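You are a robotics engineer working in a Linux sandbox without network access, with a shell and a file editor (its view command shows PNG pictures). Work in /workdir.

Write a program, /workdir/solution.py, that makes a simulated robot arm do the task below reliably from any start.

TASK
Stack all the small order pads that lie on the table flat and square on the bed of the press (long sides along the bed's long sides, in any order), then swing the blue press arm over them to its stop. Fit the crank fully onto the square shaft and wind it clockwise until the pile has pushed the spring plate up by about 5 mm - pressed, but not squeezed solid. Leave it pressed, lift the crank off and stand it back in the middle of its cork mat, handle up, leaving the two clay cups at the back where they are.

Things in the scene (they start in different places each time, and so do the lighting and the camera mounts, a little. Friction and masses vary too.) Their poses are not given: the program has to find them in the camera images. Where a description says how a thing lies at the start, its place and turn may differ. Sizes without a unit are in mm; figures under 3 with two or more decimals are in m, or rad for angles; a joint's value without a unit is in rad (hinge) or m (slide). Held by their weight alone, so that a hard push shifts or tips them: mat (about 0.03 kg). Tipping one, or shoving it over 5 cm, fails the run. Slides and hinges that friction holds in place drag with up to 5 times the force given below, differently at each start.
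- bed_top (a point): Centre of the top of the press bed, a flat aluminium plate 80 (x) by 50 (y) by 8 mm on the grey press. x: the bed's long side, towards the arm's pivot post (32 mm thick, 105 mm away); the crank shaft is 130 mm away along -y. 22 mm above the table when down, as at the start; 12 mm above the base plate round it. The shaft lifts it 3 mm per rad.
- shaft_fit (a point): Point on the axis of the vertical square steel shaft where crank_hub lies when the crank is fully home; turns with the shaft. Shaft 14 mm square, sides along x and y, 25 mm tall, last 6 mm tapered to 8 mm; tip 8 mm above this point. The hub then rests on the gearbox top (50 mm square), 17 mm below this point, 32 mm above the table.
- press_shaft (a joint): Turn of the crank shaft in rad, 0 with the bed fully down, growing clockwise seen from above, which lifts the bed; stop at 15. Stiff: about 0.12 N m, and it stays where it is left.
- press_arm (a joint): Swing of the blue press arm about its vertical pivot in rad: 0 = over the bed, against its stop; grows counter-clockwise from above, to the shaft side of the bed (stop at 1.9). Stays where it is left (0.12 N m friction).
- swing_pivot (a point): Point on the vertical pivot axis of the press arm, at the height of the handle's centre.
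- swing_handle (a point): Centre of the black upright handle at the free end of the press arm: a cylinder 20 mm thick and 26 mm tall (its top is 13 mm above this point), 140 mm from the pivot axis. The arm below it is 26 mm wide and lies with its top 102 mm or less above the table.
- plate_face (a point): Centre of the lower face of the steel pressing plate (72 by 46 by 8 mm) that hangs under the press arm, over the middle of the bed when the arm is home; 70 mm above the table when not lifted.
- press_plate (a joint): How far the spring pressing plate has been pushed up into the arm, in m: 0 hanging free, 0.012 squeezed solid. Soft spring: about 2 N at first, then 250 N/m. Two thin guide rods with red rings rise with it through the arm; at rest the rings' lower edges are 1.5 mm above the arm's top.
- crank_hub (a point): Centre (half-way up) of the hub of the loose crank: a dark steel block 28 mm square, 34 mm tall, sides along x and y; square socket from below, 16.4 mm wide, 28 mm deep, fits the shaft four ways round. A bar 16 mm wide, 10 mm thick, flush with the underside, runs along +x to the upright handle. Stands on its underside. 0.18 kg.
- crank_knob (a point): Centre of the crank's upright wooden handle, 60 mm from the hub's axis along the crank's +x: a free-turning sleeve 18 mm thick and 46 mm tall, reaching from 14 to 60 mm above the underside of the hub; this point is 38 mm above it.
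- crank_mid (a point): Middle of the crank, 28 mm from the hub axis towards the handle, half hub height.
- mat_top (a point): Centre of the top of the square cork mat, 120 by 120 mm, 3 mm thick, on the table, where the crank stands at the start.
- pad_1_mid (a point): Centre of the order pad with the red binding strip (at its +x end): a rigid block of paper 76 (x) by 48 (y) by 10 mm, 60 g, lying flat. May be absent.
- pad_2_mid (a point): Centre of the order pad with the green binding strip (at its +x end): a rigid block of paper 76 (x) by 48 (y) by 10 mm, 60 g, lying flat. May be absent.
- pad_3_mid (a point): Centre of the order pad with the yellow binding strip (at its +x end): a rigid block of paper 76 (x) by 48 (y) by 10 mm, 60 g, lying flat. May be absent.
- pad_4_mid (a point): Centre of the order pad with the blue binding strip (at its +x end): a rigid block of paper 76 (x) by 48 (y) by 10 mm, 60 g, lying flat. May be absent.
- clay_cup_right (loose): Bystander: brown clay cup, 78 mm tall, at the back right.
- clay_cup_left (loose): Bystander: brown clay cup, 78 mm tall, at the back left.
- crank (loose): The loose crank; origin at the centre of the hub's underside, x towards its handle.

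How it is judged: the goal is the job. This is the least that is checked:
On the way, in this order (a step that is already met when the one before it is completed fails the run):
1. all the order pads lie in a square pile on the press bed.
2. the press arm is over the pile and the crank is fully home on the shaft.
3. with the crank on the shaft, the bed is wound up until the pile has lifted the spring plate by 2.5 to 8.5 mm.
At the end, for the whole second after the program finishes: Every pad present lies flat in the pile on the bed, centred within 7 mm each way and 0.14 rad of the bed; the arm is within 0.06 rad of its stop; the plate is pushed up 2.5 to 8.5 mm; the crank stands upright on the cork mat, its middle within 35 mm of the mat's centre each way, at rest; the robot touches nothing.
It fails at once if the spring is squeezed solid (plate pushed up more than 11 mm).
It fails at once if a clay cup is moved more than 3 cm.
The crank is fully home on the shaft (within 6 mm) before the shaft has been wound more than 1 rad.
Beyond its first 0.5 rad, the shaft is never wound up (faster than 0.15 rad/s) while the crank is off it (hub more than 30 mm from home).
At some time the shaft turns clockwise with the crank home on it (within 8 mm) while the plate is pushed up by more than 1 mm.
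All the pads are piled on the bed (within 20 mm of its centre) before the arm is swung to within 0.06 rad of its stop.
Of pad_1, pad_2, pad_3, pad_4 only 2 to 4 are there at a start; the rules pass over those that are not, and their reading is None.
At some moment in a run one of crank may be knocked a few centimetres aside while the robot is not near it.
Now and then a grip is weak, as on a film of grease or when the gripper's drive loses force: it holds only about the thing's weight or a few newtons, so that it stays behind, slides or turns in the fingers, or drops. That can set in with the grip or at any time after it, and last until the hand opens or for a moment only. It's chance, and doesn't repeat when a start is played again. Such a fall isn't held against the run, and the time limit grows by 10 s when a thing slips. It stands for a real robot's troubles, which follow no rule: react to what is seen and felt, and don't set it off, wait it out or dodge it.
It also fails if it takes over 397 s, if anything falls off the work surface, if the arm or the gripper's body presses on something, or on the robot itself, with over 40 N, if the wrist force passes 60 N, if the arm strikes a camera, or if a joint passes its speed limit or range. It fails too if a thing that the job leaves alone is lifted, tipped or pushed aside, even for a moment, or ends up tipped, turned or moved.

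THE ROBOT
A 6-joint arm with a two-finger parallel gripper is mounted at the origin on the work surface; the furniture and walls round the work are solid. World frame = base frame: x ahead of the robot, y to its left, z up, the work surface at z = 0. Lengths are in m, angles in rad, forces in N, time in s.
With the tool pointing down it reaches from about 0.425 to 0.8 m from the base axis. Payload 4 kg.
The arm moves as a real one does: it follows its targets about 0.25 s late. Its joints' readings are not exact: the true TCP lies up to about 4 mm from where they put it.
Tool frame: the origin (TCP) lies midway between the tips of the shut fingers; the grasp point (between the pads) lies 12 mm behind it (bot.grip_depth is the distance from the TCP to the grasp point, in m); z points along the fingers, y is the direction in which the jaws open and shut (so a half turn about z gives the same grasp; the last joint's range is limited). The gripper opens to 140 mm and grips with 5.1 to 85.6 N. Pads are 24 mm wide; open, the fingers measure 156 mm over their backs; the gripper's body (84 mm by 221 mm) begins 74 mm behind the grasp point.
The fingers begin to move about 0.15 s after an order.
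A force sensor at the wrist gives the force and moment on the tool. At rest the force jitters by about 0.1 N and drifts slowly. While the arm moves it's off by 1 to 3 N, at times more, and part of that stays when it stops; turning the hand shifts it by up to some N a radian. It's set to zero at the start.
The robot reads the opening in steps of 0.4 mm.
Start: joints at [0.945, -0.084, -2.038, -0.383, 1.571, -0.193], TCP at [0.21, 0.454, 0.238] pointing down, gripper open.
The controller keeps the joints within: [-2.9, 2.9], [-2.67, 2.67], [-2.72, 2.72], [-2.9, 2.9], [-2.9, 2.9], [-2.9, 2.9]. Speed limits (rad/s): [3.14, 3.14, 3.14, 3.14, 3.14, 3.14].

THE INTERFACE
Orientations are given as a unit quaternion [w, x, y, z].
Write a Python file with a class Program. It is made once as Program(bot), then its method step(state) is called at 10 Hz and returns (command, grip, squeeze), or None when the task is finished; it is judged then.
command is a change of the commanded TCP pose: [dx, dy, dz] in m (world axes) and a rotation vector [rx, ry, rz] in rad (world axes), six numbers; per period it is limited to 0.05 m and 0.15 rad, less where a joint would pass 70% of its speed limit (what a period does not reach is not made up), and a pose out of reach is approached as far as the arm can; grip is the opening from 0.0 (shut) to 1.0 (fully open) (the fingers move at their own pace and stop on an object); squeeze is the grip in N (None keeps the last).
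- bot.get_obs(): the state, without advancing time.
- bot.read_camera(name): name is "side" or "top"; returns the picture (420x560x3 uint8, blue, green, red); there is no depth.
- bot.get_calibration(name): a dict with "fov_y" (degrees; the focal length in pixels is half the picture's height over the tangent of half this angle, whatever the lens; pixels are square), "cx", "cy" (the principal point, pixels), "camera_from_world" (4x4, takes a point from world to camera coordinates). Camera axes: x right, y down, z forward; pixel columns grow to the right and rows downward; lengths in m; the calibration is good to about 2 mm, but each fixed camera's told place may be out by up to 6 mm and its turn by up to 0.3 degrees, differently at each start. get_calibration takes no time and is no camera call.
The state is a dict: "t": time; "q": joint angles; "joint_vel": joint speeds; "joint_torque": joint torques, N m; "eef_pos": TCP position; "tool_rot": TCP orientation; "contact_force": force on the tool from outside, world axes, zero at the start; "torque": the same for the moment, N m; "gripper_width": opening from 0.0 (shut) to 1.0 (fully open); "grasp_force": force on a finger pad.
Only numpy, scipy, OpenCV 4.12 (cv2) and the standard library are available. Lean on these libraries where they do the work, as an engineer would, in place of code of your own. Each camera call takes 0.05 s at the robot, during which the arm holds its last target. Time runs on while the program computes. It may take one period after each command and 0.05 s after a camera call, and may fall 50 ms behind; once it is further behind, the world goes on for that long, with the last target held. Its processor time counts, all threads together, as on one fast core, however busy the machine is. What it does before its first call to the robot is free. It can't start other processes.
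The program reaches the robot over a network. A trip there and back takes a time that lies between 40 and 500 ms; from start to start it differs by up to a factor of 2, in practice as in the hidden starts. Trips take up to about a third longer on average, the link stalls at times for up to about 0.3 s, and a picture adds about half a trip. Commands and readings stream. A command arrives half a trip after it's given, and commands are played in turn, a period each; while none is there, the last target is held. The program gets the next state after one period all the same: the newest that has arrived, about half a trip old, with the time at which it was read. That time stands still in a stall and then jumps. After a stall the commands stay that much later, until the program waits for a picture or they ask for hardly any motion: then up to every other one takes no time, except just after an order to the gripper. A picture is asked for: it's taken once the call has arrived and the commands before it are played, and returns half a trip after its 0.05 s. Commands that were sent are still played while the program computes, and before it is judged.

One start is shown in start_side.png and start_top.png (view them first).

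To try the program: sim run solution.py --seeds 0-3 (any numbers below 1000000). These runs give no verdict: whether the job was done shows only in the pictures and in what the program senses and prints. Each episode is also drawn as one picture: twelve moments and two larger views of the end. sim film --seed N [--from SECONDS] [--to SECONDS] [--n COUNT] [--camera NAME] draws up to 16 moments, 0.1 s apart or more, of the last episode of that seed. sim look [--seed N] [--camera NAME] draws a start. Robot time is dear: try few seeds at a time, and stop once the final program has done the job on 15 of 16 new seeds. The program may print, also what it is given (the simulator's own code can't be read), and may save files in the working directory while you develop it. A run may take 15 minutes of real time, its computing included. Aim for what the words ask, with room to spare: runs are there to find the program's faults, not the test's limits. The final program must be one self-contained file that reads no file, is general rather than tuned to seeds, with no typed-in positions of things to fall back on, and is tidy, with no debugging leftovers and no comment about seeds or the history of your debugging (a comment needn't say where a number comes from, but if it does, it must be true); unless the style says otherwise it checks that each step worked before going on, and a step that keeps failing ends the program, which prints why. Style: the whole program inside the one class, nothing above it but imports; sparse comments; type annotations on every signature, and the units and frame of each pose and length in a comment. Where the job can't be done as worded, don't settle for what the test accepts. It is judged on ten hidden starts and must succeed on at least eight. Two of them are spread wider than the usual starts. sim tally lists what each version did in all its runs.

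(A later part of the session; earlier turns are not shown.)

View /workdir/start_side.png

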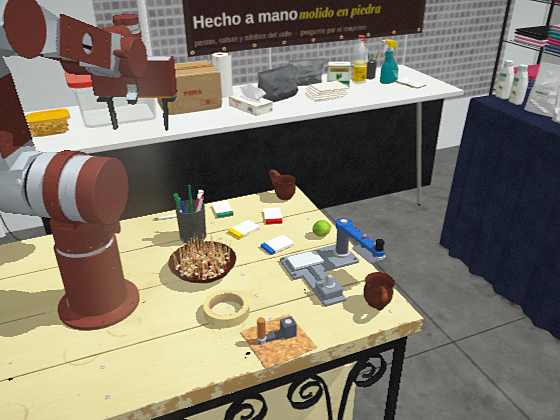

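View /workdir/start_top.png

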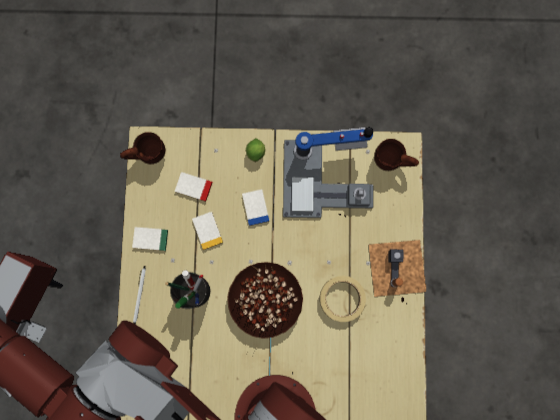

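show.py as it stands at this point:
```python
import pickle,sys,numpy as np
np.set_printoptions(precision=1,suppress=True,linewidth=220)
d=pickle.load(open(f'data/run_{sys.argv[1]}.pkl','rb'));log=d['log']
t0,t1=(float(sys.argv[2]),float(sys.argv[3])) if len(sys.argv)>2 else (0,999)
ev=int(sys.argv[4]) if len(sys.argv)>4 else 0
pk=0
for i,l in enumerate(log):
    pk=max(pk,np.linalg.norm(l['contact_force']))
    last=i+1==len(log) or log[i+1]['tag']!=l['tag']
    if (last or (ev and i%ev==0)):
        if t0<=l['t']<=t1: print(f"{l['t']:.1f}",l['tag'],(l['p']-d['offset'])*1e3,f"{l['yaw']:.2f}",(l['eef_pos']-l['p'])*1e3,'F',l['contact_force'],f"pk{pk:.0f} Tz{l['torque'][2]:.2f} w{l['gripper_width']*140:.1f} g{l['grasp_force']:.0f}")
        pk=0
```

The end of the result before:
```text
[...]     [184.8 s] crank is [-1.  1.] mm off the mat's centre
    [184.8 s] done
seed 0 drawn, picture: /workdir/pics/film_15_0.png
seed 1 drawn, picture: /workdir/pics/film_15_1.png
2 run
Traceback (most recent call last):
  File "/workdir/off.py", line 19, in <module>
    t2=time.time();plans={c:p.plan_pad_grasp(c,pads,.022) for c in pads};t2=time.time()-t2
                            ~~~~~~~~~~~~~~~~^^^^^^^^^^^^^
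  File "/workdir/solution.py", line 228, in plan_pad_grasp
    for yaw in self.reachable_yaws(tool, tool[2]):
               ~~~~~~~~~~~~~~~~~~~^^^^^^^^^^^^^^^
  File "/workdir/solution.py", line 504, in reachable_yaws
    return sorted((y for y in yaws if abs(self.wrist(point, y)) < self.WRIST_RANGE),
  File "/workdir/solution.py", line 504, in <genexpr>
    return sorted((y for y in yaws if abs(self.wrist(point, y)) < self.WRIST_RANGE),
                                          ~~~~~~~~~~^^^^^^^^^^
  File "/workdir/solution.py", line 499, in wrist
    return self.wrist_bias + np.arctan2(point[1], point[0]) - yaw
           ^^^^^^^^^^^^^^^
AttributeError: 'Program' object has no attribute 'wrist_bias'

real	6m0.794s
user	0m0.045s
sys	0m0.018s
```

```bash
cd /workdir; python3 show.py 1868 0 99 6 | tail -50; python3 show.py 6235 | grep -v -e mean_force
```

View /workdir/pics/film_15_1.png

```text
2.9 calibrate/probe/hover/glide [561.4  84.5 163.1] 1.26 [-140.7  245.3   42.1] F [-0.1 -0.2  0.1] pk2 Tz0.01 w84.0 g0
3.5 calibrate/probe/hover/glide [583.  -56.2 146.3] 1.29 [-34.6 191.   29.2] F [ 0.4  0.9 -1.1] pk2 Tz0.01 w84.0 g0
3.7 calibrate/probe/hover/glide [583.2 -67.8 145. ] 1.29 [-14.7 138.6  22.4] F [-0.2 -0.9 -0. ] pk2 Tz0.01 w84.0 g0
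4.1 calibrate/probe/hover/settle [583.2 -67.8 145. ] 1.29 [ 0.9 39.1 10.2] F [-0.1 -1.  -0.1] pk1 Tz0.01 w84.0 g0
4.7 calibrate/probe/hover/settle [583.2 -67.8 145. ] 1.29 [3.  5.  8.1] F [-0.6 -0.  -0.2] pk1 Tz-0.02 w84.0 g0
5.3 calibrate/probe/hover/settle [583.2 -67.8 145. ] 1.29 [3.  4.1 8. ] F [-0.5  0.1 -0.2] pk1 Tz0.01 w84.0 g0
5.7 calibrate/probe/hover/settle [583.2 -67.8 145. ] 1.29 [3.  4.1 8. ] F [-0.4  0.1 -0.2] pk1 Tz-0.00 w84.0 g0
5.8 calibrate/probe/hover [586.2 -63.7 153. ] 1.29 [0. 0. 0.] F [-0.5  0.1 -0.2] pk0 Tz-0.01 w84.0 g0
5.9 calibrate/probe/hover/glide [585.5 -64.8 150.9] 1.29 [0.8 1.1 2.1] F [-0.5  0.1 -0.2] pk1 Tz-0.01 w84.0 g0
6.1 calibrate/probe/hover/glide [583.2 -67.8 145. ] 1.29 [3.  4.1 8. ] F [-0.5  0.2 -0.3] pk1 Tz0.01 w84.0 g0
6.5 calibrate/probe/hover/settle [583.2 -67.8 145. ] 1.29 [3.3 3.8 8.1] F [-0.6  0.4 -0. ] pk1 Tz0.00 w84.0 g0
6.8 calibrate/probe/hover/settle [583.2 -67.8 145. ] 1.29 [0.4 0.7 1.3] F [-0.6 -0.  -0.4] pk1 Tz-0.01 w84.0 g0
7.1 calibrate/probe/move_z/glide [583.2 -67.8 112. ] 1.29 [ 0.1  0.1 33.3] F [-0.6  0.3 -0.2] pk1 Tz0.00 w84.0 g0
7.3 calibrate/probe/move_z/glide [583.2 -67.8  94. ] 1.29 [ 0.1  0.  51.1] F [-0.5  0.2 -0.2] pk1 Tz0.00 w84.0 g0
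7.7 calibrate/probe/move_z/settle [583.2 -67.8  94. ] 1.29 [ 0.5 -0.1 34.4] F [-1.   0.3  0.5] pk1 Tz0.00 w84.0 g0
8.3 calibrate/probe/move_z/settle [583.2 -67.8  94. ] 1.29 [ 0.3 -0.2  1.1] F [-0.2 -0.  -0.1] pk1 Tz-0.00 w84.0 g0
8.4 calibrate/probe/move_z/settle [583.2 -67.8  94. ] 1.29 [ 0.2 -0.1  0.6] F [-0.5 -0.1  0.1] pk0 Tz-0.01 w84.0 g0
8.7 calibrate/probe/mean_force [583.2 -67.8  94. ] 1.29 [ 0.1 -0.1  0.1] F [-0.5  0.   0. ] pk1 Tz-0.01 w84.0 g0
8.9 calibrate/probe/close [583.2 -67.8  94. ] 1.29 [ 0.  -0.1  0. ] F [-0.5  0.   0. ] pk0 Tz-0.00 w84.0 g0
9.4 calibrate/probe/close [583.2 -67.8  94. ] 1.29 [-0.  -0.1  0. ] F [-0.4  0.  -0.1] pk1 Tz-0.00 w68.8 g0
9.7 calibrate/probe/close/wait [583.2 -67.8  94. ] 1.29 [-0.6  0.1 -0.3] F [-10.3   2.7   8. ] pk14 Tz-0.03 w48.7 g5
10.0 calibrate/probe/mean_force [583.2 -67.8  94. ] 1.29 [-0.6  0.1 -0.3] F [-10.5   2.6   8.9] pk14 Tz-0.02 w48.7 g5
10.1 calibrate/probe/glide [582.  -67.5  94. ] 1.29 [ 0.6 -0.3 -0.3] F [-10.5   2.5   8.9] pk14 Tz-0.01 w48.7 g5
10.3 calibrate/probe/glide [578.5 -66.5  94. ] 1.29 [ 4.2 -1.3 -0.3] F [-10.3   2.5   8.9] pk14 Tz-0.02 w48.7 g5
10.7 calibrate/probe/wait [578.5 -66.5  94. ] 1.29 [ 4.  -1.2 -0.3] F [-10.1   2.4  10.9] pk15 Tz-0.01 w48.3 g5
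11.1 calibrate/probe/wait [578.5 -66.5  94. ] 1.29 [ 0.1 -0.2 -0.3] F [-10.2   2.4  10.3] pk15 Tz-0.01 w40.5 g5
11.3 calibrate/probe/mean_force [578.5 -66.5  94. ] 1.29 [-0.2 -0.1 -0.3] F [-8.5  2.   8.7] pk14 Tz-0.02 w39.8 g5
11.4 calibrate/probe/mean_force [578.5 -66.5  94. ] 1.29 [-0.2 -0.1 -0.3] F [-7.7  1.8  8.2] pk11 Tz0.00 w39.8 g5
11.7 calibrate/probe/glide [578.3 -66.4  94. ] 1.29 [-0.  -0.1 -0.3] F [-7.3  1.8  7.9] pk11 Tz-0.00 w39.8 g5
11.9 calibrate/probe/wait [578.3 -66.4  94. ] 1.29 [-0.  -0.1 -0.3] F [-7.2  1.7  7.7] pk11 Tz-0.00 w39.8 g5
12.5 calibrate/probe/wait [578.3 -66.4  94. ] 1.29 [-0.1 -0.1 -0.3] F [-4.8  1.2  5.8] pk11 Tz-0.00 w39.8 g5
12.8 calibrate/probe/mean_force [578.3 -66.4  94. ] 1.29 [-0.1 -0.1 -0.3] F [-4.6  1.2  5.6] pk7 Tz0.00 w39.8 g5
13.1 calibrate/probe/glide [578.3 -66.4  94. ] 1.29 [-0.  -0.1 -0.3] F [-4.6  1.1  5.5] pk7 Tz0.01 w39.8 g5
13.7 calibrate/probe/wait [578.3 -66.4  94. ] 1.29 [-0.  -0.1 -0.3] F [-4.5  1.2  5.7] pk7 Tz0.01 w39.8 g5
13.9 calibrate/probe/wait [578.3 -66.4  94. ] 1.29 [-0.  -0.1 -0.3] F [-4.6  1.1  5.6] pk7 Tz-0.00 w39.8 g5
14.2 calibrate/probe/mean_force [578.3 -66.4  94. ] 1.29 [-0.  -0.1 -0.3] F [-4.6  1.1  5.6] pk7 Tz-0.00 w39.8 g5
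14.3 calibrate/probe/glide [578.3 -66.4  94. ] 1.29 [-0.  -0.1 -0.3] F [-4.7  1.2  5.6] pk7 Tz0.02 w39.8 g5
14.5 calibrate/probe/glide [578.3 -66.4  94. ] 1.29 [-0.  -0.1 -0.3] F [-4.6  1.2  5.6] pk7 Tz0.00 w39.8 g5
14.9 calibrate/probe/wait [578.3 -66.4  94. ] 1.29 [-0.  -0.1 -0.3] F [-4.6  1.2  5.6] pk7 Tz0.00 w39.8 g5
15.3 calibrate/probe/wait [578.3 -66.4  94. ] 1.29 [-0.  -0.1 -0.3] F [-4.7  1.2  5.6] pk7 Tz-0.00 w39.8 g5
15.5 calibrate/probe/mean_force [578.3 -66.4  94. ] 1.29 [-0.  -0.1 -0.3] F [-4.6  1.1  5.5] pk7 Tz0.01 w39.8 g5
15.6 calibrate/probe/mean_force [578.3 -66.4  94. ] 1.29 [-0.  -0.1 -0.3] F [-4.7  1.1  5.7] pk7 Tz0.01 w39.8 g5
15.9 calibrate/probe/glide [578.3 -66.4  94. ] 1.29 [-0.  -0.1 -0.3] F [-4.6  1.1  5.7] pk7 Tz-0.00 w39.8 g5
16.1 calibrate/probe/wait [578.3 -66.4  94. ] 1.29 [-0.  -0.1 -0.3] F [-4.6  1.   5.6] pk7 Tz-0.01 w39.8 g5
16.7 calibrate/probe/wait [578.3 -66.4  94. ] 1.29 [-0.  -0.1 -0.3] F [-4.4  1.1  5.3] pk7 Tz0.01 w39.8 g5
16.9 calibrate/probe/mean_force [578.3 -66.4  94. ] 1.29 [-0.  -0.1 -0.3] F [-4.5  1.1  5.4] pk7 Tz0.01 w39.8 g5
17.3 calibrate/probe/glide [578.3 -66.4  94. ] 1.29 [-0.  -0.1 -0.3] F [-4.4  0.9  5.4] pk7 Tz-0.00 w39.8 g5
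17.9 calibrate/probe/wait [578.3 -66.4  94. ] 1.29 [-0.  -0.1 -0.3] F [-4.4  1.1  5.4] pk7 Tz0.01 w39.8 g5
18.1 calibrate/probe/wait [578.3 -66.4  94. ] 1.29 [-0.  -0.1 -0.3] F [-4.5  1.   5.4] pk7 Tz-0.01 w39.8 g5
18.2  [578.3 -66.4  94. ] 1.29 [-0.  -0.1 -0.3] F [-4.4  1.1  5.4] pk7 Tz-0.01 w39.8 g5
3.1 calibrate/probe/hover/glide [560.   18.5 147.2] 1.74 [-29.7 130.6  23.9] F [ 0.8 -0.1 -1. ] pk2 Tz-0.01 w84.0 g0
5.1 calibrate/probe/hover/settle [560.   18.5 147.2] 1.74 [3.  4.1 8. ] F [ 0.5  1.2 -0.4] pk2 Tz-0.01 w84.0 g0
5.2 calibrate/probe/hover [563.   22.6 155.2] 1.74 [0. 0. 0.] F [ 0.5  1.1 -0.3] pk1 Tz0.00 w84.0 g0
5.5 calibrate/probe/hover/glide [560.   18.5 147.2] 1.74 [3.  4.1 8. ] F [ 0.5  1.1 -0.4] pk1 Tz-0.00 w84.0 g0
6.0 calibrate/probe/hover/settle [560.   18.5 147.2] 1.74 [0.8 1.2 2.2] F [ 0.8  0.5 -0.1] pk1 Tz-0.01 w84.0 g0
6.6 calibrate/probe/move_z/glide [560.   18.5  96.2] 1.74 [ 0.1  0.  51.1] F [ 0.6  1.  -0.2] pk1 Tz-0.01 w84.0 g0
7.6 calibrate/probe/move_z/settle [560.   18.5  96.2] 1.74 [ 0.3 -0.1  0.7] F [ 0.4  0.8 -0. ] pk2 Tz-0.01 w84.0 g0
8.7 calibrate/probe/close [560.   18.5  96.2] 1.74 [ 0.  -0.1  0. ] F [0.6 0.8 0.1] pk1 Tz-0.00 w45.4 g0
8.9 calibrate/probe/close/wait [560.   18.5  96.2] 1.74 [0.7 0.2 0.2] F [11.1  0.8 -6.2] pk14 Tz0.05 w39.8 g5
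9.4 calibrate/probe/glide [560.7  18.7  96.2] 1.74 [-0.   0.1  0.3] F [11.   0.9 -6.7] pk13 Tz0.05 w39.8 g5
10.2 calibrate/probe/wait [560.7  18.7  96.2] 1.74 [0.2 0.1 0.2] F [ 3.7  1.6 -0.8] pk13 Tz0.02 w39.8 g5
10.9 calibrate/probe/glide [560.8  18.7  96.2] 1.74 [-0.   0.   0.2] F [ 4.   1.8 -0. ] pk4 Tz-0.01 w39.8 g5
11.7 calibrate/probe/wait [560.8  18.7  96.2] 1.74 [0.  0.  0.1] F [0.6 2.1 3.5] pk4 Tz-0.04 w39.8 g5
12.7 calibrate/probe/open [560.8  18.7  96.2] 1.74 [-1.  -0.3 -1.3] F [ 0.5  0.9 -0.2] pk6 Tz-0.02 w55.8 g0
13.2 calibrate/rise/glide [560.8  18.7 147.2] 1.74 [ -0.9   0.  -52.2] F [ 0.6  1.  -0.2] pk1 Tz-0.02 w59.9 g0
15.0 calibrate/probe_shaft/probe/hover/glide [ 470.5 -121.9  147.2] 0.11 [32.5 39.4  0.2] F [-0.7 -0.7  0.1] pk2 Tz-0.01 w58.0 g0
15.7 calibrate/probe_shaft/probe/hover/settle [ 470.5 -121.9  147.2] 0.11 [1.  0.9 0.4] F [-1.9 -0.2 -0.6] pk2 Tz-0.00 w58.0 g0
16.6 calibrate/probe_shaft/probe/move_z/glide [ 470.5 -121.9   44.2] 0.11 [ 0.9 -0.4 82.3] F [-2.  -0.3 -0. ] pk2 Tz-0.01 w58.0 g0
17.7 calibrate/probe_shaft/probe/move_z/settle [ 470.5 -121.9   44.2] 0.11 [ 0.2 -0.2  0.4] F [-1.8 -0.2 -0.2] pk2 Tz-0.00 w58.0 g0
18.7 calibrate/probe_shaft/probe/close [ 470.5 -121.9   44.2] 0.11 [-0.  -0.1  0. ] F [-1.7 -0.2 -0.2] pk2 Tz0.01 w40.9 g0
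18.9 calibrate/probe_shaft/probe/close/wait [ 470.5 -121.9   44.2] 0.11 [-0.3 -3.5  0.8] F [ 1.1 -9.1 -2.9] pk13 Tz-0.02 w22.3 g5
19.5 calibrate/probe_shaft/probe/glide [ 471.3 -129.3   44.2] 0.11 [-1.1  3.5  0.8] F [  2.6 -10.5  -4.5] pk12 Tz-0.02 w21.6 g5
20.3 calibrate/probe_shaft/probe/wait [ 471.3 -129.3   44.2] 0.11 [-0.3 -0.3  0.5] F [-6.8 -0.6  6.7] pk12 Tz-0.05 w13.8 g5
21.3 calibrate/probe_shaft/probe/open [ 471.3 -129.3   44.2] 0.11 [-0.3  0.8 -0.4] F [-1.4 -0.3 -0.6] pk10 Tz-0.01 w30.1 g0
21.4 calibrate/open [ 471.3 -129.3   44.2] 0.11 [-0.   0.7 -0.2] F [-1.7 -0.2 -0.2] pk2 Tz-0.02 w33.5 g0
21.7 calibrate/move_z/glide [ 471.3 -129.3   40.2] 0.11 [0.  0.3 3.9] F [-1.7 -0.1 -0. ] pk2 Tz-0.01 w33.8 g0
22.3 calibrate/move_z/settle [ 471.3 -129.3   40.2] 0.11 [-0.1  0.2  0.7] F [-1.5 -0.4 -0. ] pk2 Tz-0.01 w32.0 g0
30.0 calibrate/lower [ 471.3 -129.3   32. ] 0.11 [ 0. -0.  0.] F [-3.4  0.4  2.6] pk4 Tz0.02 w32.0 g1
30.7 calibrate/lower/wait [ 471.3 -129.3   32. ] 0.11 [ 0.1 -0.1 -0.1] F [-10.8   3.4  12.7] pk19 Tz0.16 w32.0 g6
31.4 stack_pads/carry_pad/hover/rise/glide [ 471.3 -129.3  145. ] 0.11 [  -1.     0.3 -108.7] F [-1.9 -0.1 -0.5] pk16 Tz-0.01 w49.1 g0
33.1 stack_pads/carry_pad/hover/glide [481.2 296.6 145. ] 1.35 [  37.6 -153.7   -0.6] F [-1.  -1.5  0.2] pk3 Tz0.01 w66.2 g0
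34.0 stack_pads/carry_pad/hover/settle [481.2 296.6 145. ] 1.35 [ 0.5 -1.3 -0.1] F [ 0.4 -0.2 -0.3] pk2 Tz-0.01 w66.2 g0
35.2 stack_pads/carry_pad/move_z/glide [481.2 296.6   2. ] 1.35 [ 0.9  0.3 81.3] F [ 0.2 -0.6 -0.5] pk1 Tz0.00 w66.2 g0
36.2 stack_pads/carry_pad/move_z/settle [481.2 296.6   2. ] 1.35 [0.3 0.1 0.6] F [ 0.2  0.2 -0. ] pk1 Tz-0.01 w66.2 g0
36.8 stack_pads/carry_pad/grasp/close [481.2 296.6   2. ] 1.35 [0.1 0.  0.1] F [0.2 0.1 0.1] pk0 Tz-0.01 w64.3 g0
37.0 stack_pads/carry_pad/grasp/close/wait [481.2 296.6   2. ] 1.35 [0.1 0.  0.1] F [ 0.3 -0.   0.3] pk0 Tz-0.01 w47.6 g16
37.7 stack_pads/carry_pad/rise/glide [481.2 296.6 120. ] 1.35 [  -1.5   -0.6 -113.3] F [ 0.2  0.4 -1.9] pk2 Tz0.00 w47.6 g16
39.4 stack_pads/carry_pad/hover/glide [457.3  -0.3 120. ] 0.11 [27.8 92.1  0.1] F [-1.8  0.5 -0.9] pk2 Tz-0.01 w47.6 g16
40.2 stack_pads/carry_pad/hover/settle [457.3  -0.3 120. ] 0.11 [0.5 1.2 0.1] F [-1.8 -0.  -0.6] pk3 Tz-0.02 w47.6 g16
41.0 stack_pads/carry_pad/move_z/glide [457.3  -0.3  33. ] 0.11 [ 1.  -0.1 76.9] F [-1.8 -0.1  0.8] pk2 Tz-0.01 w47.6 g16
42.1 stack_pads/carry_pad/move_z/settle [457.3  -0.3  33. ] 0.11 [ 0.3 -0.2  0.4] F [-1.8 -0.3 -0.3] pk2 Tz-0.01 w47.6 g16
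44.0 stack_pads/carry_pad/lower [457.3  -0.3  25. ] 0.11 [-0.1 -0.   0.4] F [-1.6 -0.3 -0.5] pk2 Tz-0.00 w47.6 g16
44.7 stack_pads/carry_pad/open [457.3  -0.3  25. ] 0.11 [ 0.2 -0.1  0.2] F [-1.6 -0.4 -0. ] pk2 Tz-0.03 w59.5 g0
45.4 stack_pads/survey/rise/glide [457.3  -0.3 145. ] 0.11 [  -0.8    0.  -114.4] F [-1.9 -0.5 -0.9] pk2 Tz-0.00 w62.1 g0
47.5 stack_pads/survey/glide [205.1 457.1 232.6] 1.14 [108.8 -80.8 -22.6] F [ 0.9 -0.7  0.1] pk3 Tz-0.01 w62.1 g0
47.9 stack_pads/survey/settle [205.1 457.1 232.6] 1.14 [ 24.5 -15.3  -6.2] F [-0.9  0.2  0.3] pk2 Tz0.00 w62.1 g0
51.7 stack_pads/carry_pad/hover/glide [498.1 137.2 145. ] -1.52 [-21.9  59.1  12.4] F [-1.1  1.2 -1.2] pk4 Tz-0.05 w66.2 g0
52.4 stack_pads/carry_pad/hover/settle [498.1 137.2 145. ] -1.52 [-0.3  1.5  0.4] F [-2.4  2.2  0. ] pk4 Tz-0.05 w66.2 g0
53.6 stack_pads/carry_pad/move_z/glide [498.1 137.2   2. ] -1.52 [ 1.2  0.1 81.4] F [-2.7  1.9  0.4] pk4 Tz-0.05 w66.2 g0
54.6 stack_pads/carry_pad/move_z/settle [498.1 137.2   2. ] -1.52 [ 0.3 -0.1  0.6] F [-2.7  1.9  0.1] pk4 Tz-0.06 w66.2 g0
55.3 stack_pads/carry_pad/grasp/close [498.1 137.2   2. ] -1.52 [ 0.2 -0.1  0.1] F [-2.6  2.2  0.1] pk3 Tz-0.06 w49.1 g0
55.5 stack_pads/carry_pad/grasp/close/wait [498.1 137.2   2. ] -1.52 [ 0.2 -0.1  0.1] F [-2.7  2.1  0.2] pk3 Tz-0.06 w47.6 g16
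56.2 stack_pads/carry_pad/rise/glide [498.1 137.2 120. ] -1.52 [  -1.5   -0.2 -112.4] F [-2.8  2.  -1.6] pk4 Tz-0.05 w47.6 g16
58.0 stack_pads/carry_pad/hover/glide [457.3  -0.3 120. ] 0.11 [15.9 40.3 -0.5] F [-2.9  0.4 -0.4] pk5 Tz-0.02 w47.6 g16
58.7 stack_pads/carry_pad/hover/settle [457.3  -0.3 120. ] 0.11 [-0.1  1.4 -0.2] F [-1.6 -0.6 -0.3] pk3 Tz0.00 w47.6 g16
59.4 stack_pads/carry_pad/move_z/glide [457.3  -0.3  43. ] 0.11 [ 1.2 -0.2 74.1] F [-2.1 -0.7  0.7] pk2 Tz-0.01 w47.6 g16
60.5 stack_pads/carry_pad/move_z/settle [457.3  -0.3  43. ] 0.11 [ 0.3 -0.1  0.5] F [-2.  -0.8 -0.5] pk2 Tz-0.02 w47.6 g16
62.4 stack_pads/carry_pad/lower [457.3  -0.3  35. ] 0.11 [-0.2  0.   0.5] F [-1.5 -0.3 -0.6] pk2 Tz0.00 w47.6 g16
63.1 stack_pads/carry_pad/open [457.3  -0.3  35. ] 0.11 [ 0.  -0.   0.1] F [-1.6 -0.5  0.2] pk2 Tz-0.01 w59.5 g0
63.8 stack_pads/survey/rise/glide [457.3  -0.3 145. ] 0.11 [  -1.1    0.1 -105.8] F [-1.2 -0.5 -0.7] pk2 Tz0.00 w62.1 g0
65.9 stack_pads/survey/glide [205.1 457.1 232.6] 1.14 [108.9 -80.7 -22.4] F [ 0.  -0.2 -0.5] pk3 Tz-0.00 w62.1 g0
66.3 stack_pads/survey/settle [205.1 457.1 232.6] 1.14 [ 24.6 -15.3  -6. ] F [-1.6  1.9  0.1] pk3 Tz0.02 w62.1 g0
70.3 close_press/hover/glide [ 584.7 -127.1  145. ] 1.74 [  0.6 104.9  10.1] F [0.6 1.2 0.2] pk2 Tz-0.00 w43.9 g0
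71.1 close_press/hover/settle [ 584.7 -127.1  145. ] 1.74 [ 0.2  1.5 -0. ] F [0.7 0.5 0.2] pk2 Tz0.00 w43.9 g0
71.5 close_press/move_z/glide [ 584.7 -127.1  110. ] 1.74 [ 0.   0.2 35. ] F [ 0.7  0.9 -0.1] pk1 Tz-0.04 w43.9 g0
72.5 close_press/move_z/settle [ 584.7 -127.1  110. ] 1.74 [ 0.2 -0.1  0.6] F [0.4 0.8 0.4] pk2 Tz-0.02 w43.9 g0
73.2 close_press/grasp/close [ 584.7 -127.1  110. ] 1.74 [-0.  -0.1  0. ] F [0.7 0.7 0.4] pk1 Tz-0.00 w25.3 g0
73.4 close_press/grasp/close/wait [ 584.7 -127.1  110. ] 1.74 [0.2 0.1 0.1] F [ 2.1  0.5 -0.4] pk2 Tz0.01 w19.7 g16
77.4 close_press [422.4  -2.4 110. ] 0.10 [  5.  -21.8   0.7] F [ 17.    0.9 -16.3] pk24 Tz-0.02 w19.7 g16
78.3 close_press/wait [422.4  -2.4 110. ] 0.10 [ 0.7 -1.9  1.2] F [ 21.1  -6.8 -20.8] pk33 Tz0.09 w19.7 g16
79.0 close_press/open [422.4  -2.4 110. ] 0.10 [-0.5 -0.7  0.5] F [-1.7 -0.1 -0.6] pk31 Tz-0.01 w31.6 g0
79.4 close_press/survey/rise/glide [422.4  -2.4 145. ] 0.10 [ -0.3  -0.1 -35. ] F [-1.6 -0.3  0. ] pk2 Tz0.00 w43.9 g0
81.5 close_press/survey/glide [205.1 457.1 232.6] 1.14 [110.  -93.7 -22.9] F [-0.1  0.5 -0.3] pk3 Tz0.01 w43.9 g0
81.9 close_press/survey/settle [205.1 457.1 232.6] 1.14 [ 33.1 -23.   -6.9] F [ 0.2  2.2 -0.4] pk2 Tz-0.01 w43.9 g0
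85.5 probe_shaft/probe/hover/glide [ 471.3 -129.6  145. ] 1.68 [ 19.8 113.8  14.8] F [1.9 0.6 0.3] pk2 Tz-0.01 w58.0 g0
86.3 probe_shaft/probe/hover/settle [ 471.3 -129.6  145. ] 1.68 [0.5 1.2 0.3] F [0.7 0.7 0.3] pk2 Tz-0.00 w58.0 g0
87.2 probe_shaft/probe/move_z/glide [ 471.3 -129.6   42. ] 1.68 [ 0.7 -0.3 85. ] F [0.6 0.9 0.7] pk2 Tz-0.01 w58.0 g0
88.2 probe_shaft/probe/move_z/settle [ 471.3 -129.6   42. ] 1.68 [ 0.3 -0.3  0.6] F [0.6 0.6 0.1] pk2 Tz0.01 w58.0 g0
89.3 probe_shaft/probe/close [ 471.3 -129.6   42. ] 1.68 [-0.  -0.1  0. ] F [0.7 0.7 0.2] pk1 Tz-0.01 w17.5 g0
89.5 probe_shaft/probe/close/wait [ 471.3 -129.6   42. ] 1.68 [0.3 0.  0.1] F [ 3.3  0.1 -2.1] pk4 Tz-0.05 w14.1 g5
90.2 probe_shaft/probe/glide [ 471.6 -129.5   42. ] 1.68 [-0.1 -0.   0.1] F [ 4.5 -0.1 -2.6] pk5 Tz-0.06 w14.1 g5
91.0 probe_shaft/probe/wait [ 471.6 -129.5   42. ] 1.68 [-0.  -0.   0.1] F [2.9 0.4 0.2] pk5 Tz-0.07 w14.1 g5
91.9 probe_shaft/probe/open [ 471.6 -129.5   42. ] 1.68 [-0.9  0.2 -0.9] F [ 0.5  1.  -0.2] pk5 Tz-0.02 w27.1 g0
92.6 press_pile/fit_crank/pick_crank/hover/rise/glide [ 471.6 -129.5  145. ] 1.68 [ -1.5   0.6 -99.7] F [ 0.1  0.3 -1.2] pk1 Tz-0.01 w48.3 g0
94.7 press_pile/fit_crank/pick_crank/hover/glide [ 361.3 -297.2  145. ] -0.28 [32.7 36.4 -0.5] F [-0.6 -0.3 -0.3] pk2 Tz-0.01 w52.0 g0
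95.5 press_pile/fit_crank/pick_crank/hover/settle [ 361.3 -297.2  145. ] -0.28 [ 0.7  1.  -0.2] F [-2.2  0.3 -0.1] pk3 Tz-0.02 w52.0 g0
97.0 press_pile/fit_crank/pick_crank/move_z/glide [ 361.3 -297.2   19. ] -0.28 [ 0.8 -1.  81.6] F [-2.9  0.1  0. ] pk3 Tz-0.03 w52.0 g0
98.2 press_pile/fit_crank/pick_crank/move_z/settle [ 361.3 -297.2   19. ] -0.28 [ 0.2 -0.3  0.4] F [-2.1 -0.1  0.3] pk3 Tz-0.02 w52.0 g0
98.9 press_pile/fit_crank/pick_crank/grasp/close [ 361.3 -297.2   19. ] -0.28 [-0.  -0.1  0. ] F [-2.2 -0.2  0.1] pk2 Tz-0.01 w33.1 g0
99.0 press_pile/fit_crank/pick_crank/grasp/close/wait [ 361.3 -297.2   19. ] -0.28 [-0.  -0.1  0. ] F [-2.1  0.   0.4] pk2 Tz-0.02 w27.9 g16
100.1 press_pile/fit_crank/pick_crank/move_z/glide [ 361.3 -297.2   93. ] -0.28 [ -0.    0.1 -52.8] F [-2.   0.  -2.4] pk4 Tz-0.01 w27.9 g16
101.1 press_pile/fit_crank/pick_crank/move_z/settle [ 361.3 -297.2   93. ] -0.28 [-0.1  0.3 -0.5] F [-2.2 -0.1 -1.9] pk3 Tz-0.03 w27.9 g16
103.2 press_pile/fit_crank/hover/glide [ 471.6 -129.5   93. ] 1.68 [-20.6 -46.    0.5] F [ 0.2 -0.2 -2. ] pk3 Tz0.01 w27.9 g16
103.9 press_pile/fit_crank/hover/settle [ 471.6 -129.5   93. ] 1.68 [-0.4 -1.2  0.2] F [ 0.8  0.9 -2.1] pk3 Tz-0.00 w27.9 g16
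104.8 press_pile/fit_crank/slide_on/move_z/glide [ 471.6 -129.5   76. ] 1.68 [-0. -0. 17.] F [ 0.8  0.6 -2. ] pk2 Tz-0.01 w27.9 g16
105.6 press_pile/fit_crank/slide_on/move_z/settle [ 471.6 -129.5   76. ] 1.68 [ 0.1 -0.1  0.6] F [ 0.7  0.6 -2. ] pk3 Tz-0.01 w27.9 g16
112.9 press_pile/fit_crank/slide_on/lower [ 471.6 -129.5   47.9] 1.68 [ 1.1 -0.5  0. ] F [-0.7  1.4  7.4] pk8 Tz-0.01 w27.9 g16
113.6 press_pile/fit_crank/slide_on/lower/wait [ 471.6 -129.5   47.9] 1.68 [ 0.8 -0.4 -0. ] F [1.6 0.2 3.2] pk17 Tz0.00 w27.9 g16
113.9 press_pile/fit_crank/slide_on/move_z/glide [ 471.6 -129.5   48.5] 1.68 [ 0.1 -0.1 -0.6] F [1.3 0.2 2.3] pk3 Tz-0.02 w27.9 g16
115.3 press_pile/fit_crank/slide_on/move_z/settle [ 471.6 -129.5   48.5] 1.68 [-0.4  0.2 -0.4] F [ 0.7  0.4 -1.9] pk3 Tz-0.01 w27.9 g16
116.2 press_pile/wind/grasp/close [ 471.6 -129.5   48.5] 1.68 [-0. -0. -0.] F [ 0.7  0.6 -1.9] pk2 Tz-0.01 w27.9 g16
116.4 press_pile/wind/grasp/close/wait [ 471.6 -129.5   48.5] 1.68 [-0. -0. -0.] F [ 0.7  0.6 -1.9] pk2 Tz-0.02 w27.5 g60
124.5 press_pile/wind [ 471.6 -129.5   48.5] -3.18 [0.1 0.2 0. ] F [ 1.5  3.3 -3.6] pk8 Tz0.10 w27.5 g60
125.3 press_pile/wind/open [ 471.6 -129.5   48.5] -3.18 [ 0.3 -1.   0.7] F [-0.2  3.  -0.5] pk6 Tz-0.06 w51.3 g0
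128.7 press_pile/wind/glide [ 471.6 -129.5   48.5] -0.04 [ 0.1 -0.6  0.4] F [-1.8  0.6  0.2] pk4 Tz-0.02 w56.1 g0
129.4 press_pile/wind/settle [ 471.6 -129.5   48.5] -0.04 [-0.  -0.4  0.1] F [-2.  -0.1  0.1] pk2 Tz-0.02 w56.1 g0
130.1 press_pile/wind/grasp/close [ 471.6 -129.5   48.5] -0.04 [-0.  0. -0.] F [-2.1 -0.1 -0. ] pk2 Tz-0.01 w43.9 g0
130.3 press_pile/wind/grasp/close/wait [ 471.6 -129.5   48.5] -0.04 [-0.  0. -0.] F [-1.9 -0.2 -0.1] pk2 Tz-0.01 w28.3 g59
135.9 press_pile/wind [ 471.6 -129.5   48.5] -3.18 [0.1 0.1 0. ] F [1.  2.5 0.1] pk6 Tz0.11 w28.3 g59
136.6 press_pile/wind/open [ 471.6 -129.5   48.5] -3.18 [-0.2  0.2 -0.2] F [-0.1  2.9 -0.2] pk3 Tz-0.05 w42.0 g0
140.0 press_pile/wind/glide [ 471.6 -129.5   48.5] -0.04 [-0.1  0.1 -0.2] F [-2.8 -0.2 -0.5] pk5 Tz-0.02 w56.1 g0
140.7 press_pile/wind/settle [ 471.6 -129.5   48.5] -0.04 [-0.1  0.1 -0.2] F [-1.9 -0.3  0.1] pk2 Tz-0.01 w56.1 g0
141.4 press_pile/wind/grasp/close [ 471.6 -129.5   48.5] -0.04 [-0.1  0.1 -0.2] F [-1.7 -0.   0. ] pk2 Tz-0.01 w43.9 g0
141.6 press_pile/wind/grasp/close/wait [ 471.6 -129.5   48.5] -0.04 [-0.1  0.  -0.1] F [-1.7 -0.3  0. ] pk2 Tz-0.01 w29.0 g56
147.2 press_pile/wind [ 471.6 -129.5   48.5] -3.18 [ 0.1  0.1 -0.1] F [ 2.1  2.3 -3.6] pk6 Tz0.09 w29.0 g57
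147.9 press_pile/wind/open [ 471.6 -129.5   48.5] -3.18 [ 0.4 -0.5  0.6] F [-0.1  2.5  0.4] pk6 Tz-0.04 w37.9 g0
151.3 press_pile/wind/glide [ 471.6 -129.5   48.5] -0.04 [ 0.3 -0.4  0.6] F [-2.   0.1 -0.4] pk4 Tz-0.04 w56.1 g0
152.1 press_pile/wind/settle [ 471.6 -129.5   48.5] -0.04 [ 0.2 -0.2  0.4] F [-1.7 -0.1  0.2] pk2 Tz-0.02 w56.1 g0
152.8 press_pile/wind/grasp/close [ 471.6 -129.5   48.5] -0.04 [-0. -0. -0.] F [-1.8 -0.1  0.1] pk2 Tz-0.01 w43.9 g0
153.0 press_pile/wind/grasp/close/wait [ 471.6 -129.5   48.5] -0.04 [-0. -0. -0.] F [-1.7 -0.2 -0.1] pk2 Tz-0.01 w29.7 g54
154.4 press_pile/wind [ 471.6 -129.5   48.5] -0.09 [-0.  0. -0.] F [-1.8 -0.3 -0.2] pk2 Tz0.16 w27.5 g60
155.2 press_pile/wind/open [ 471.6 -129.5   48.5] -0.09 [-0.  0. -0.] F [-1.8 -0.   0.3] pk2 Tz-0.02 w53.9 g0
155.9 press_pile/survey/rise/glide [ 471.6 -129.5  145. ] -0.09 [ -1.3   0.6 -94.3] F [-2.2  0.5 -0.9] pk2 Tz-0.01 w56.1 g0
158.3 press_pile/survey/glide [205.1 457.1 232.6] 1.14 [141.  -99.1 -22.5] F [-0.3  0.2  2.1] pk3 Tz-0.00 w56.1 g0
159.0 press_pile/survey/settle [205.1 457.1 232.6] 1.14 [18.6 -9.7 -3.3] F [ 1.  -0.5 -0.5] pk1 Tz0.01 w56.1 g0
162.8 return_crank/pick_crank/hover/glide [ 471.6 -129.5  145. ] -0.01 [ 19.6 111.   14.7] F [-2.  -1.   0.4] pk3 Tz-0.01 w52.0 g0
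163.6 return_crank/pick_crank/hover/settle [ 471.6 -129.5  145. ] -0.01 [0.5 1.3 0.3] F [-2.1  0.   0.3] pk2 Tz0.00 w52.0 g0
164.5 return_crank/pick_crank/move_z/glide [ 471.6 -129.5   48. ] -0.01 [ 0.7 -0.3 76.1] F [-2.   0.1  1. ] pk2 Tz0.00 w52.0 g0
165.5 return_crank/pick_crank/move_z/settle [ 471.6 -129.5   48. ] -0.01 [ 0.3 -0.3  0.7] F [-1.9 -0.1  0.2] pk3 Tz-0.00 w52.0 g0
166.2 return_crank/pick_crank/grasp/close [ 471.6 -129.5   48. ] -0.01 [-0.  -0.1  0. ] F [-1.9 -0.2  0.1] pk2 Tz-0.01 w36.4 g0
166.4 return_crank/pick_crank/grasp/close/wait [ 471.6 -129.5   48. ] -0.01 [-0.  -0.1  0. ] F [-1.9 -0.3  0.3] pk2 Tz-0.01 w27.9 g16
167.9 return_crank/pick_crank/move_z/glide [ 471.6 -129.5   93. ] -0.01 [ -0.3   0.2 -18.8] F [-1.5  0.1 -2.2] pk3 Tz-0.01 w27.9 g16
168.6 return_crank/pick_crank/move_z/settle [ 471.6 -129.5   93. ] -0.01 [-0.1  0.1 -0.6] F [-1.9 -0.2 -2. ] pk3 Tz-0.00 w27.9 g16
171.8 return_crank/set_crank_down/hover/glide [ 383.6 -246.1   93. ] -2.97 [12.1 11.6  0.4] F [-0.7  3.2 -2.4] pk5 Tz-0.06 w27.9 g16
172.4 return_crank/set_crank_down/hover/settle [ 383.6 -246.1   93. ] -2.97 [0.9 0.4 0.4] F [-0.6  3.5 -1.8] pk4 Tz-0.06 w27.9 g16
173.3 return_crank/set_crank_down/move_z/glide [ 383.6 -246.1   39. ] -2.97 [ 0.4 -0.3 43.1] F [-0.4  3.2 -1.5] pk4 Tz-0.06 w27.9 g16
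174.2 return_crank/set_crank_down/move_z/settle [ 383.6 -246.1   39. ] -2.97 [ 0.2 -0.3  0.6] F [-0.2  2.9 -1.9] pk4 Tz-0.05 w27.9 g16
177.9 return_crank/set_crank_down/lower [ 383.6 -246.1   20.3] -2.97 [ 0.6 -0.5  0. ] F [-2.8  5.8 11.6] pk13 Tz-0.13 w27.9 g16
178.6 return_crank/set_crank_down/lower/wait [ 383.6 -246.1   20.3] -2.97 [ 0.9 -1.   0. ] F [0.3 2.1 3.5] pk19 Tz-0.01 w27.9 g16
179.3 return_crank/set_crank_down/open [ 383.6 -246.1   20.3] -2.97 [-0.9  0.9 -1. ] F [-0.4  3.2  0.1] pk4 Tz-0.05 w46.8 g0
180.1 return_crank/survey/rise/glide [ 383.6 -246.1  145. ] -2.97 [  -0.1   -0.1 -109.4] F [ 0.1  3.7 -0.9] pk4 Tz-0.05 w52.0 g0
184.5 return_crank/survey/glide [205.1 457.1 232.6] 1.14 [ 48.8 -29.3  -6.9] F [0.5 0.7 0.3] pk5 Tz0.01 w52.0 g0
184.7 return_crank/survey/settle [205.1 457.1 232.6] 1.14 [ 25.4 -14.7  -4.1] F [-0.8 -0.2  0.2] pk1 Tz0.00 w52.0 g0
184.8  [205.1 457.1 232.6] 1.14 [16.1 -9.3 -2.9] F [ 0.2  0.4 -0.2] pk0 Tz0.01 w52.0 g0
```

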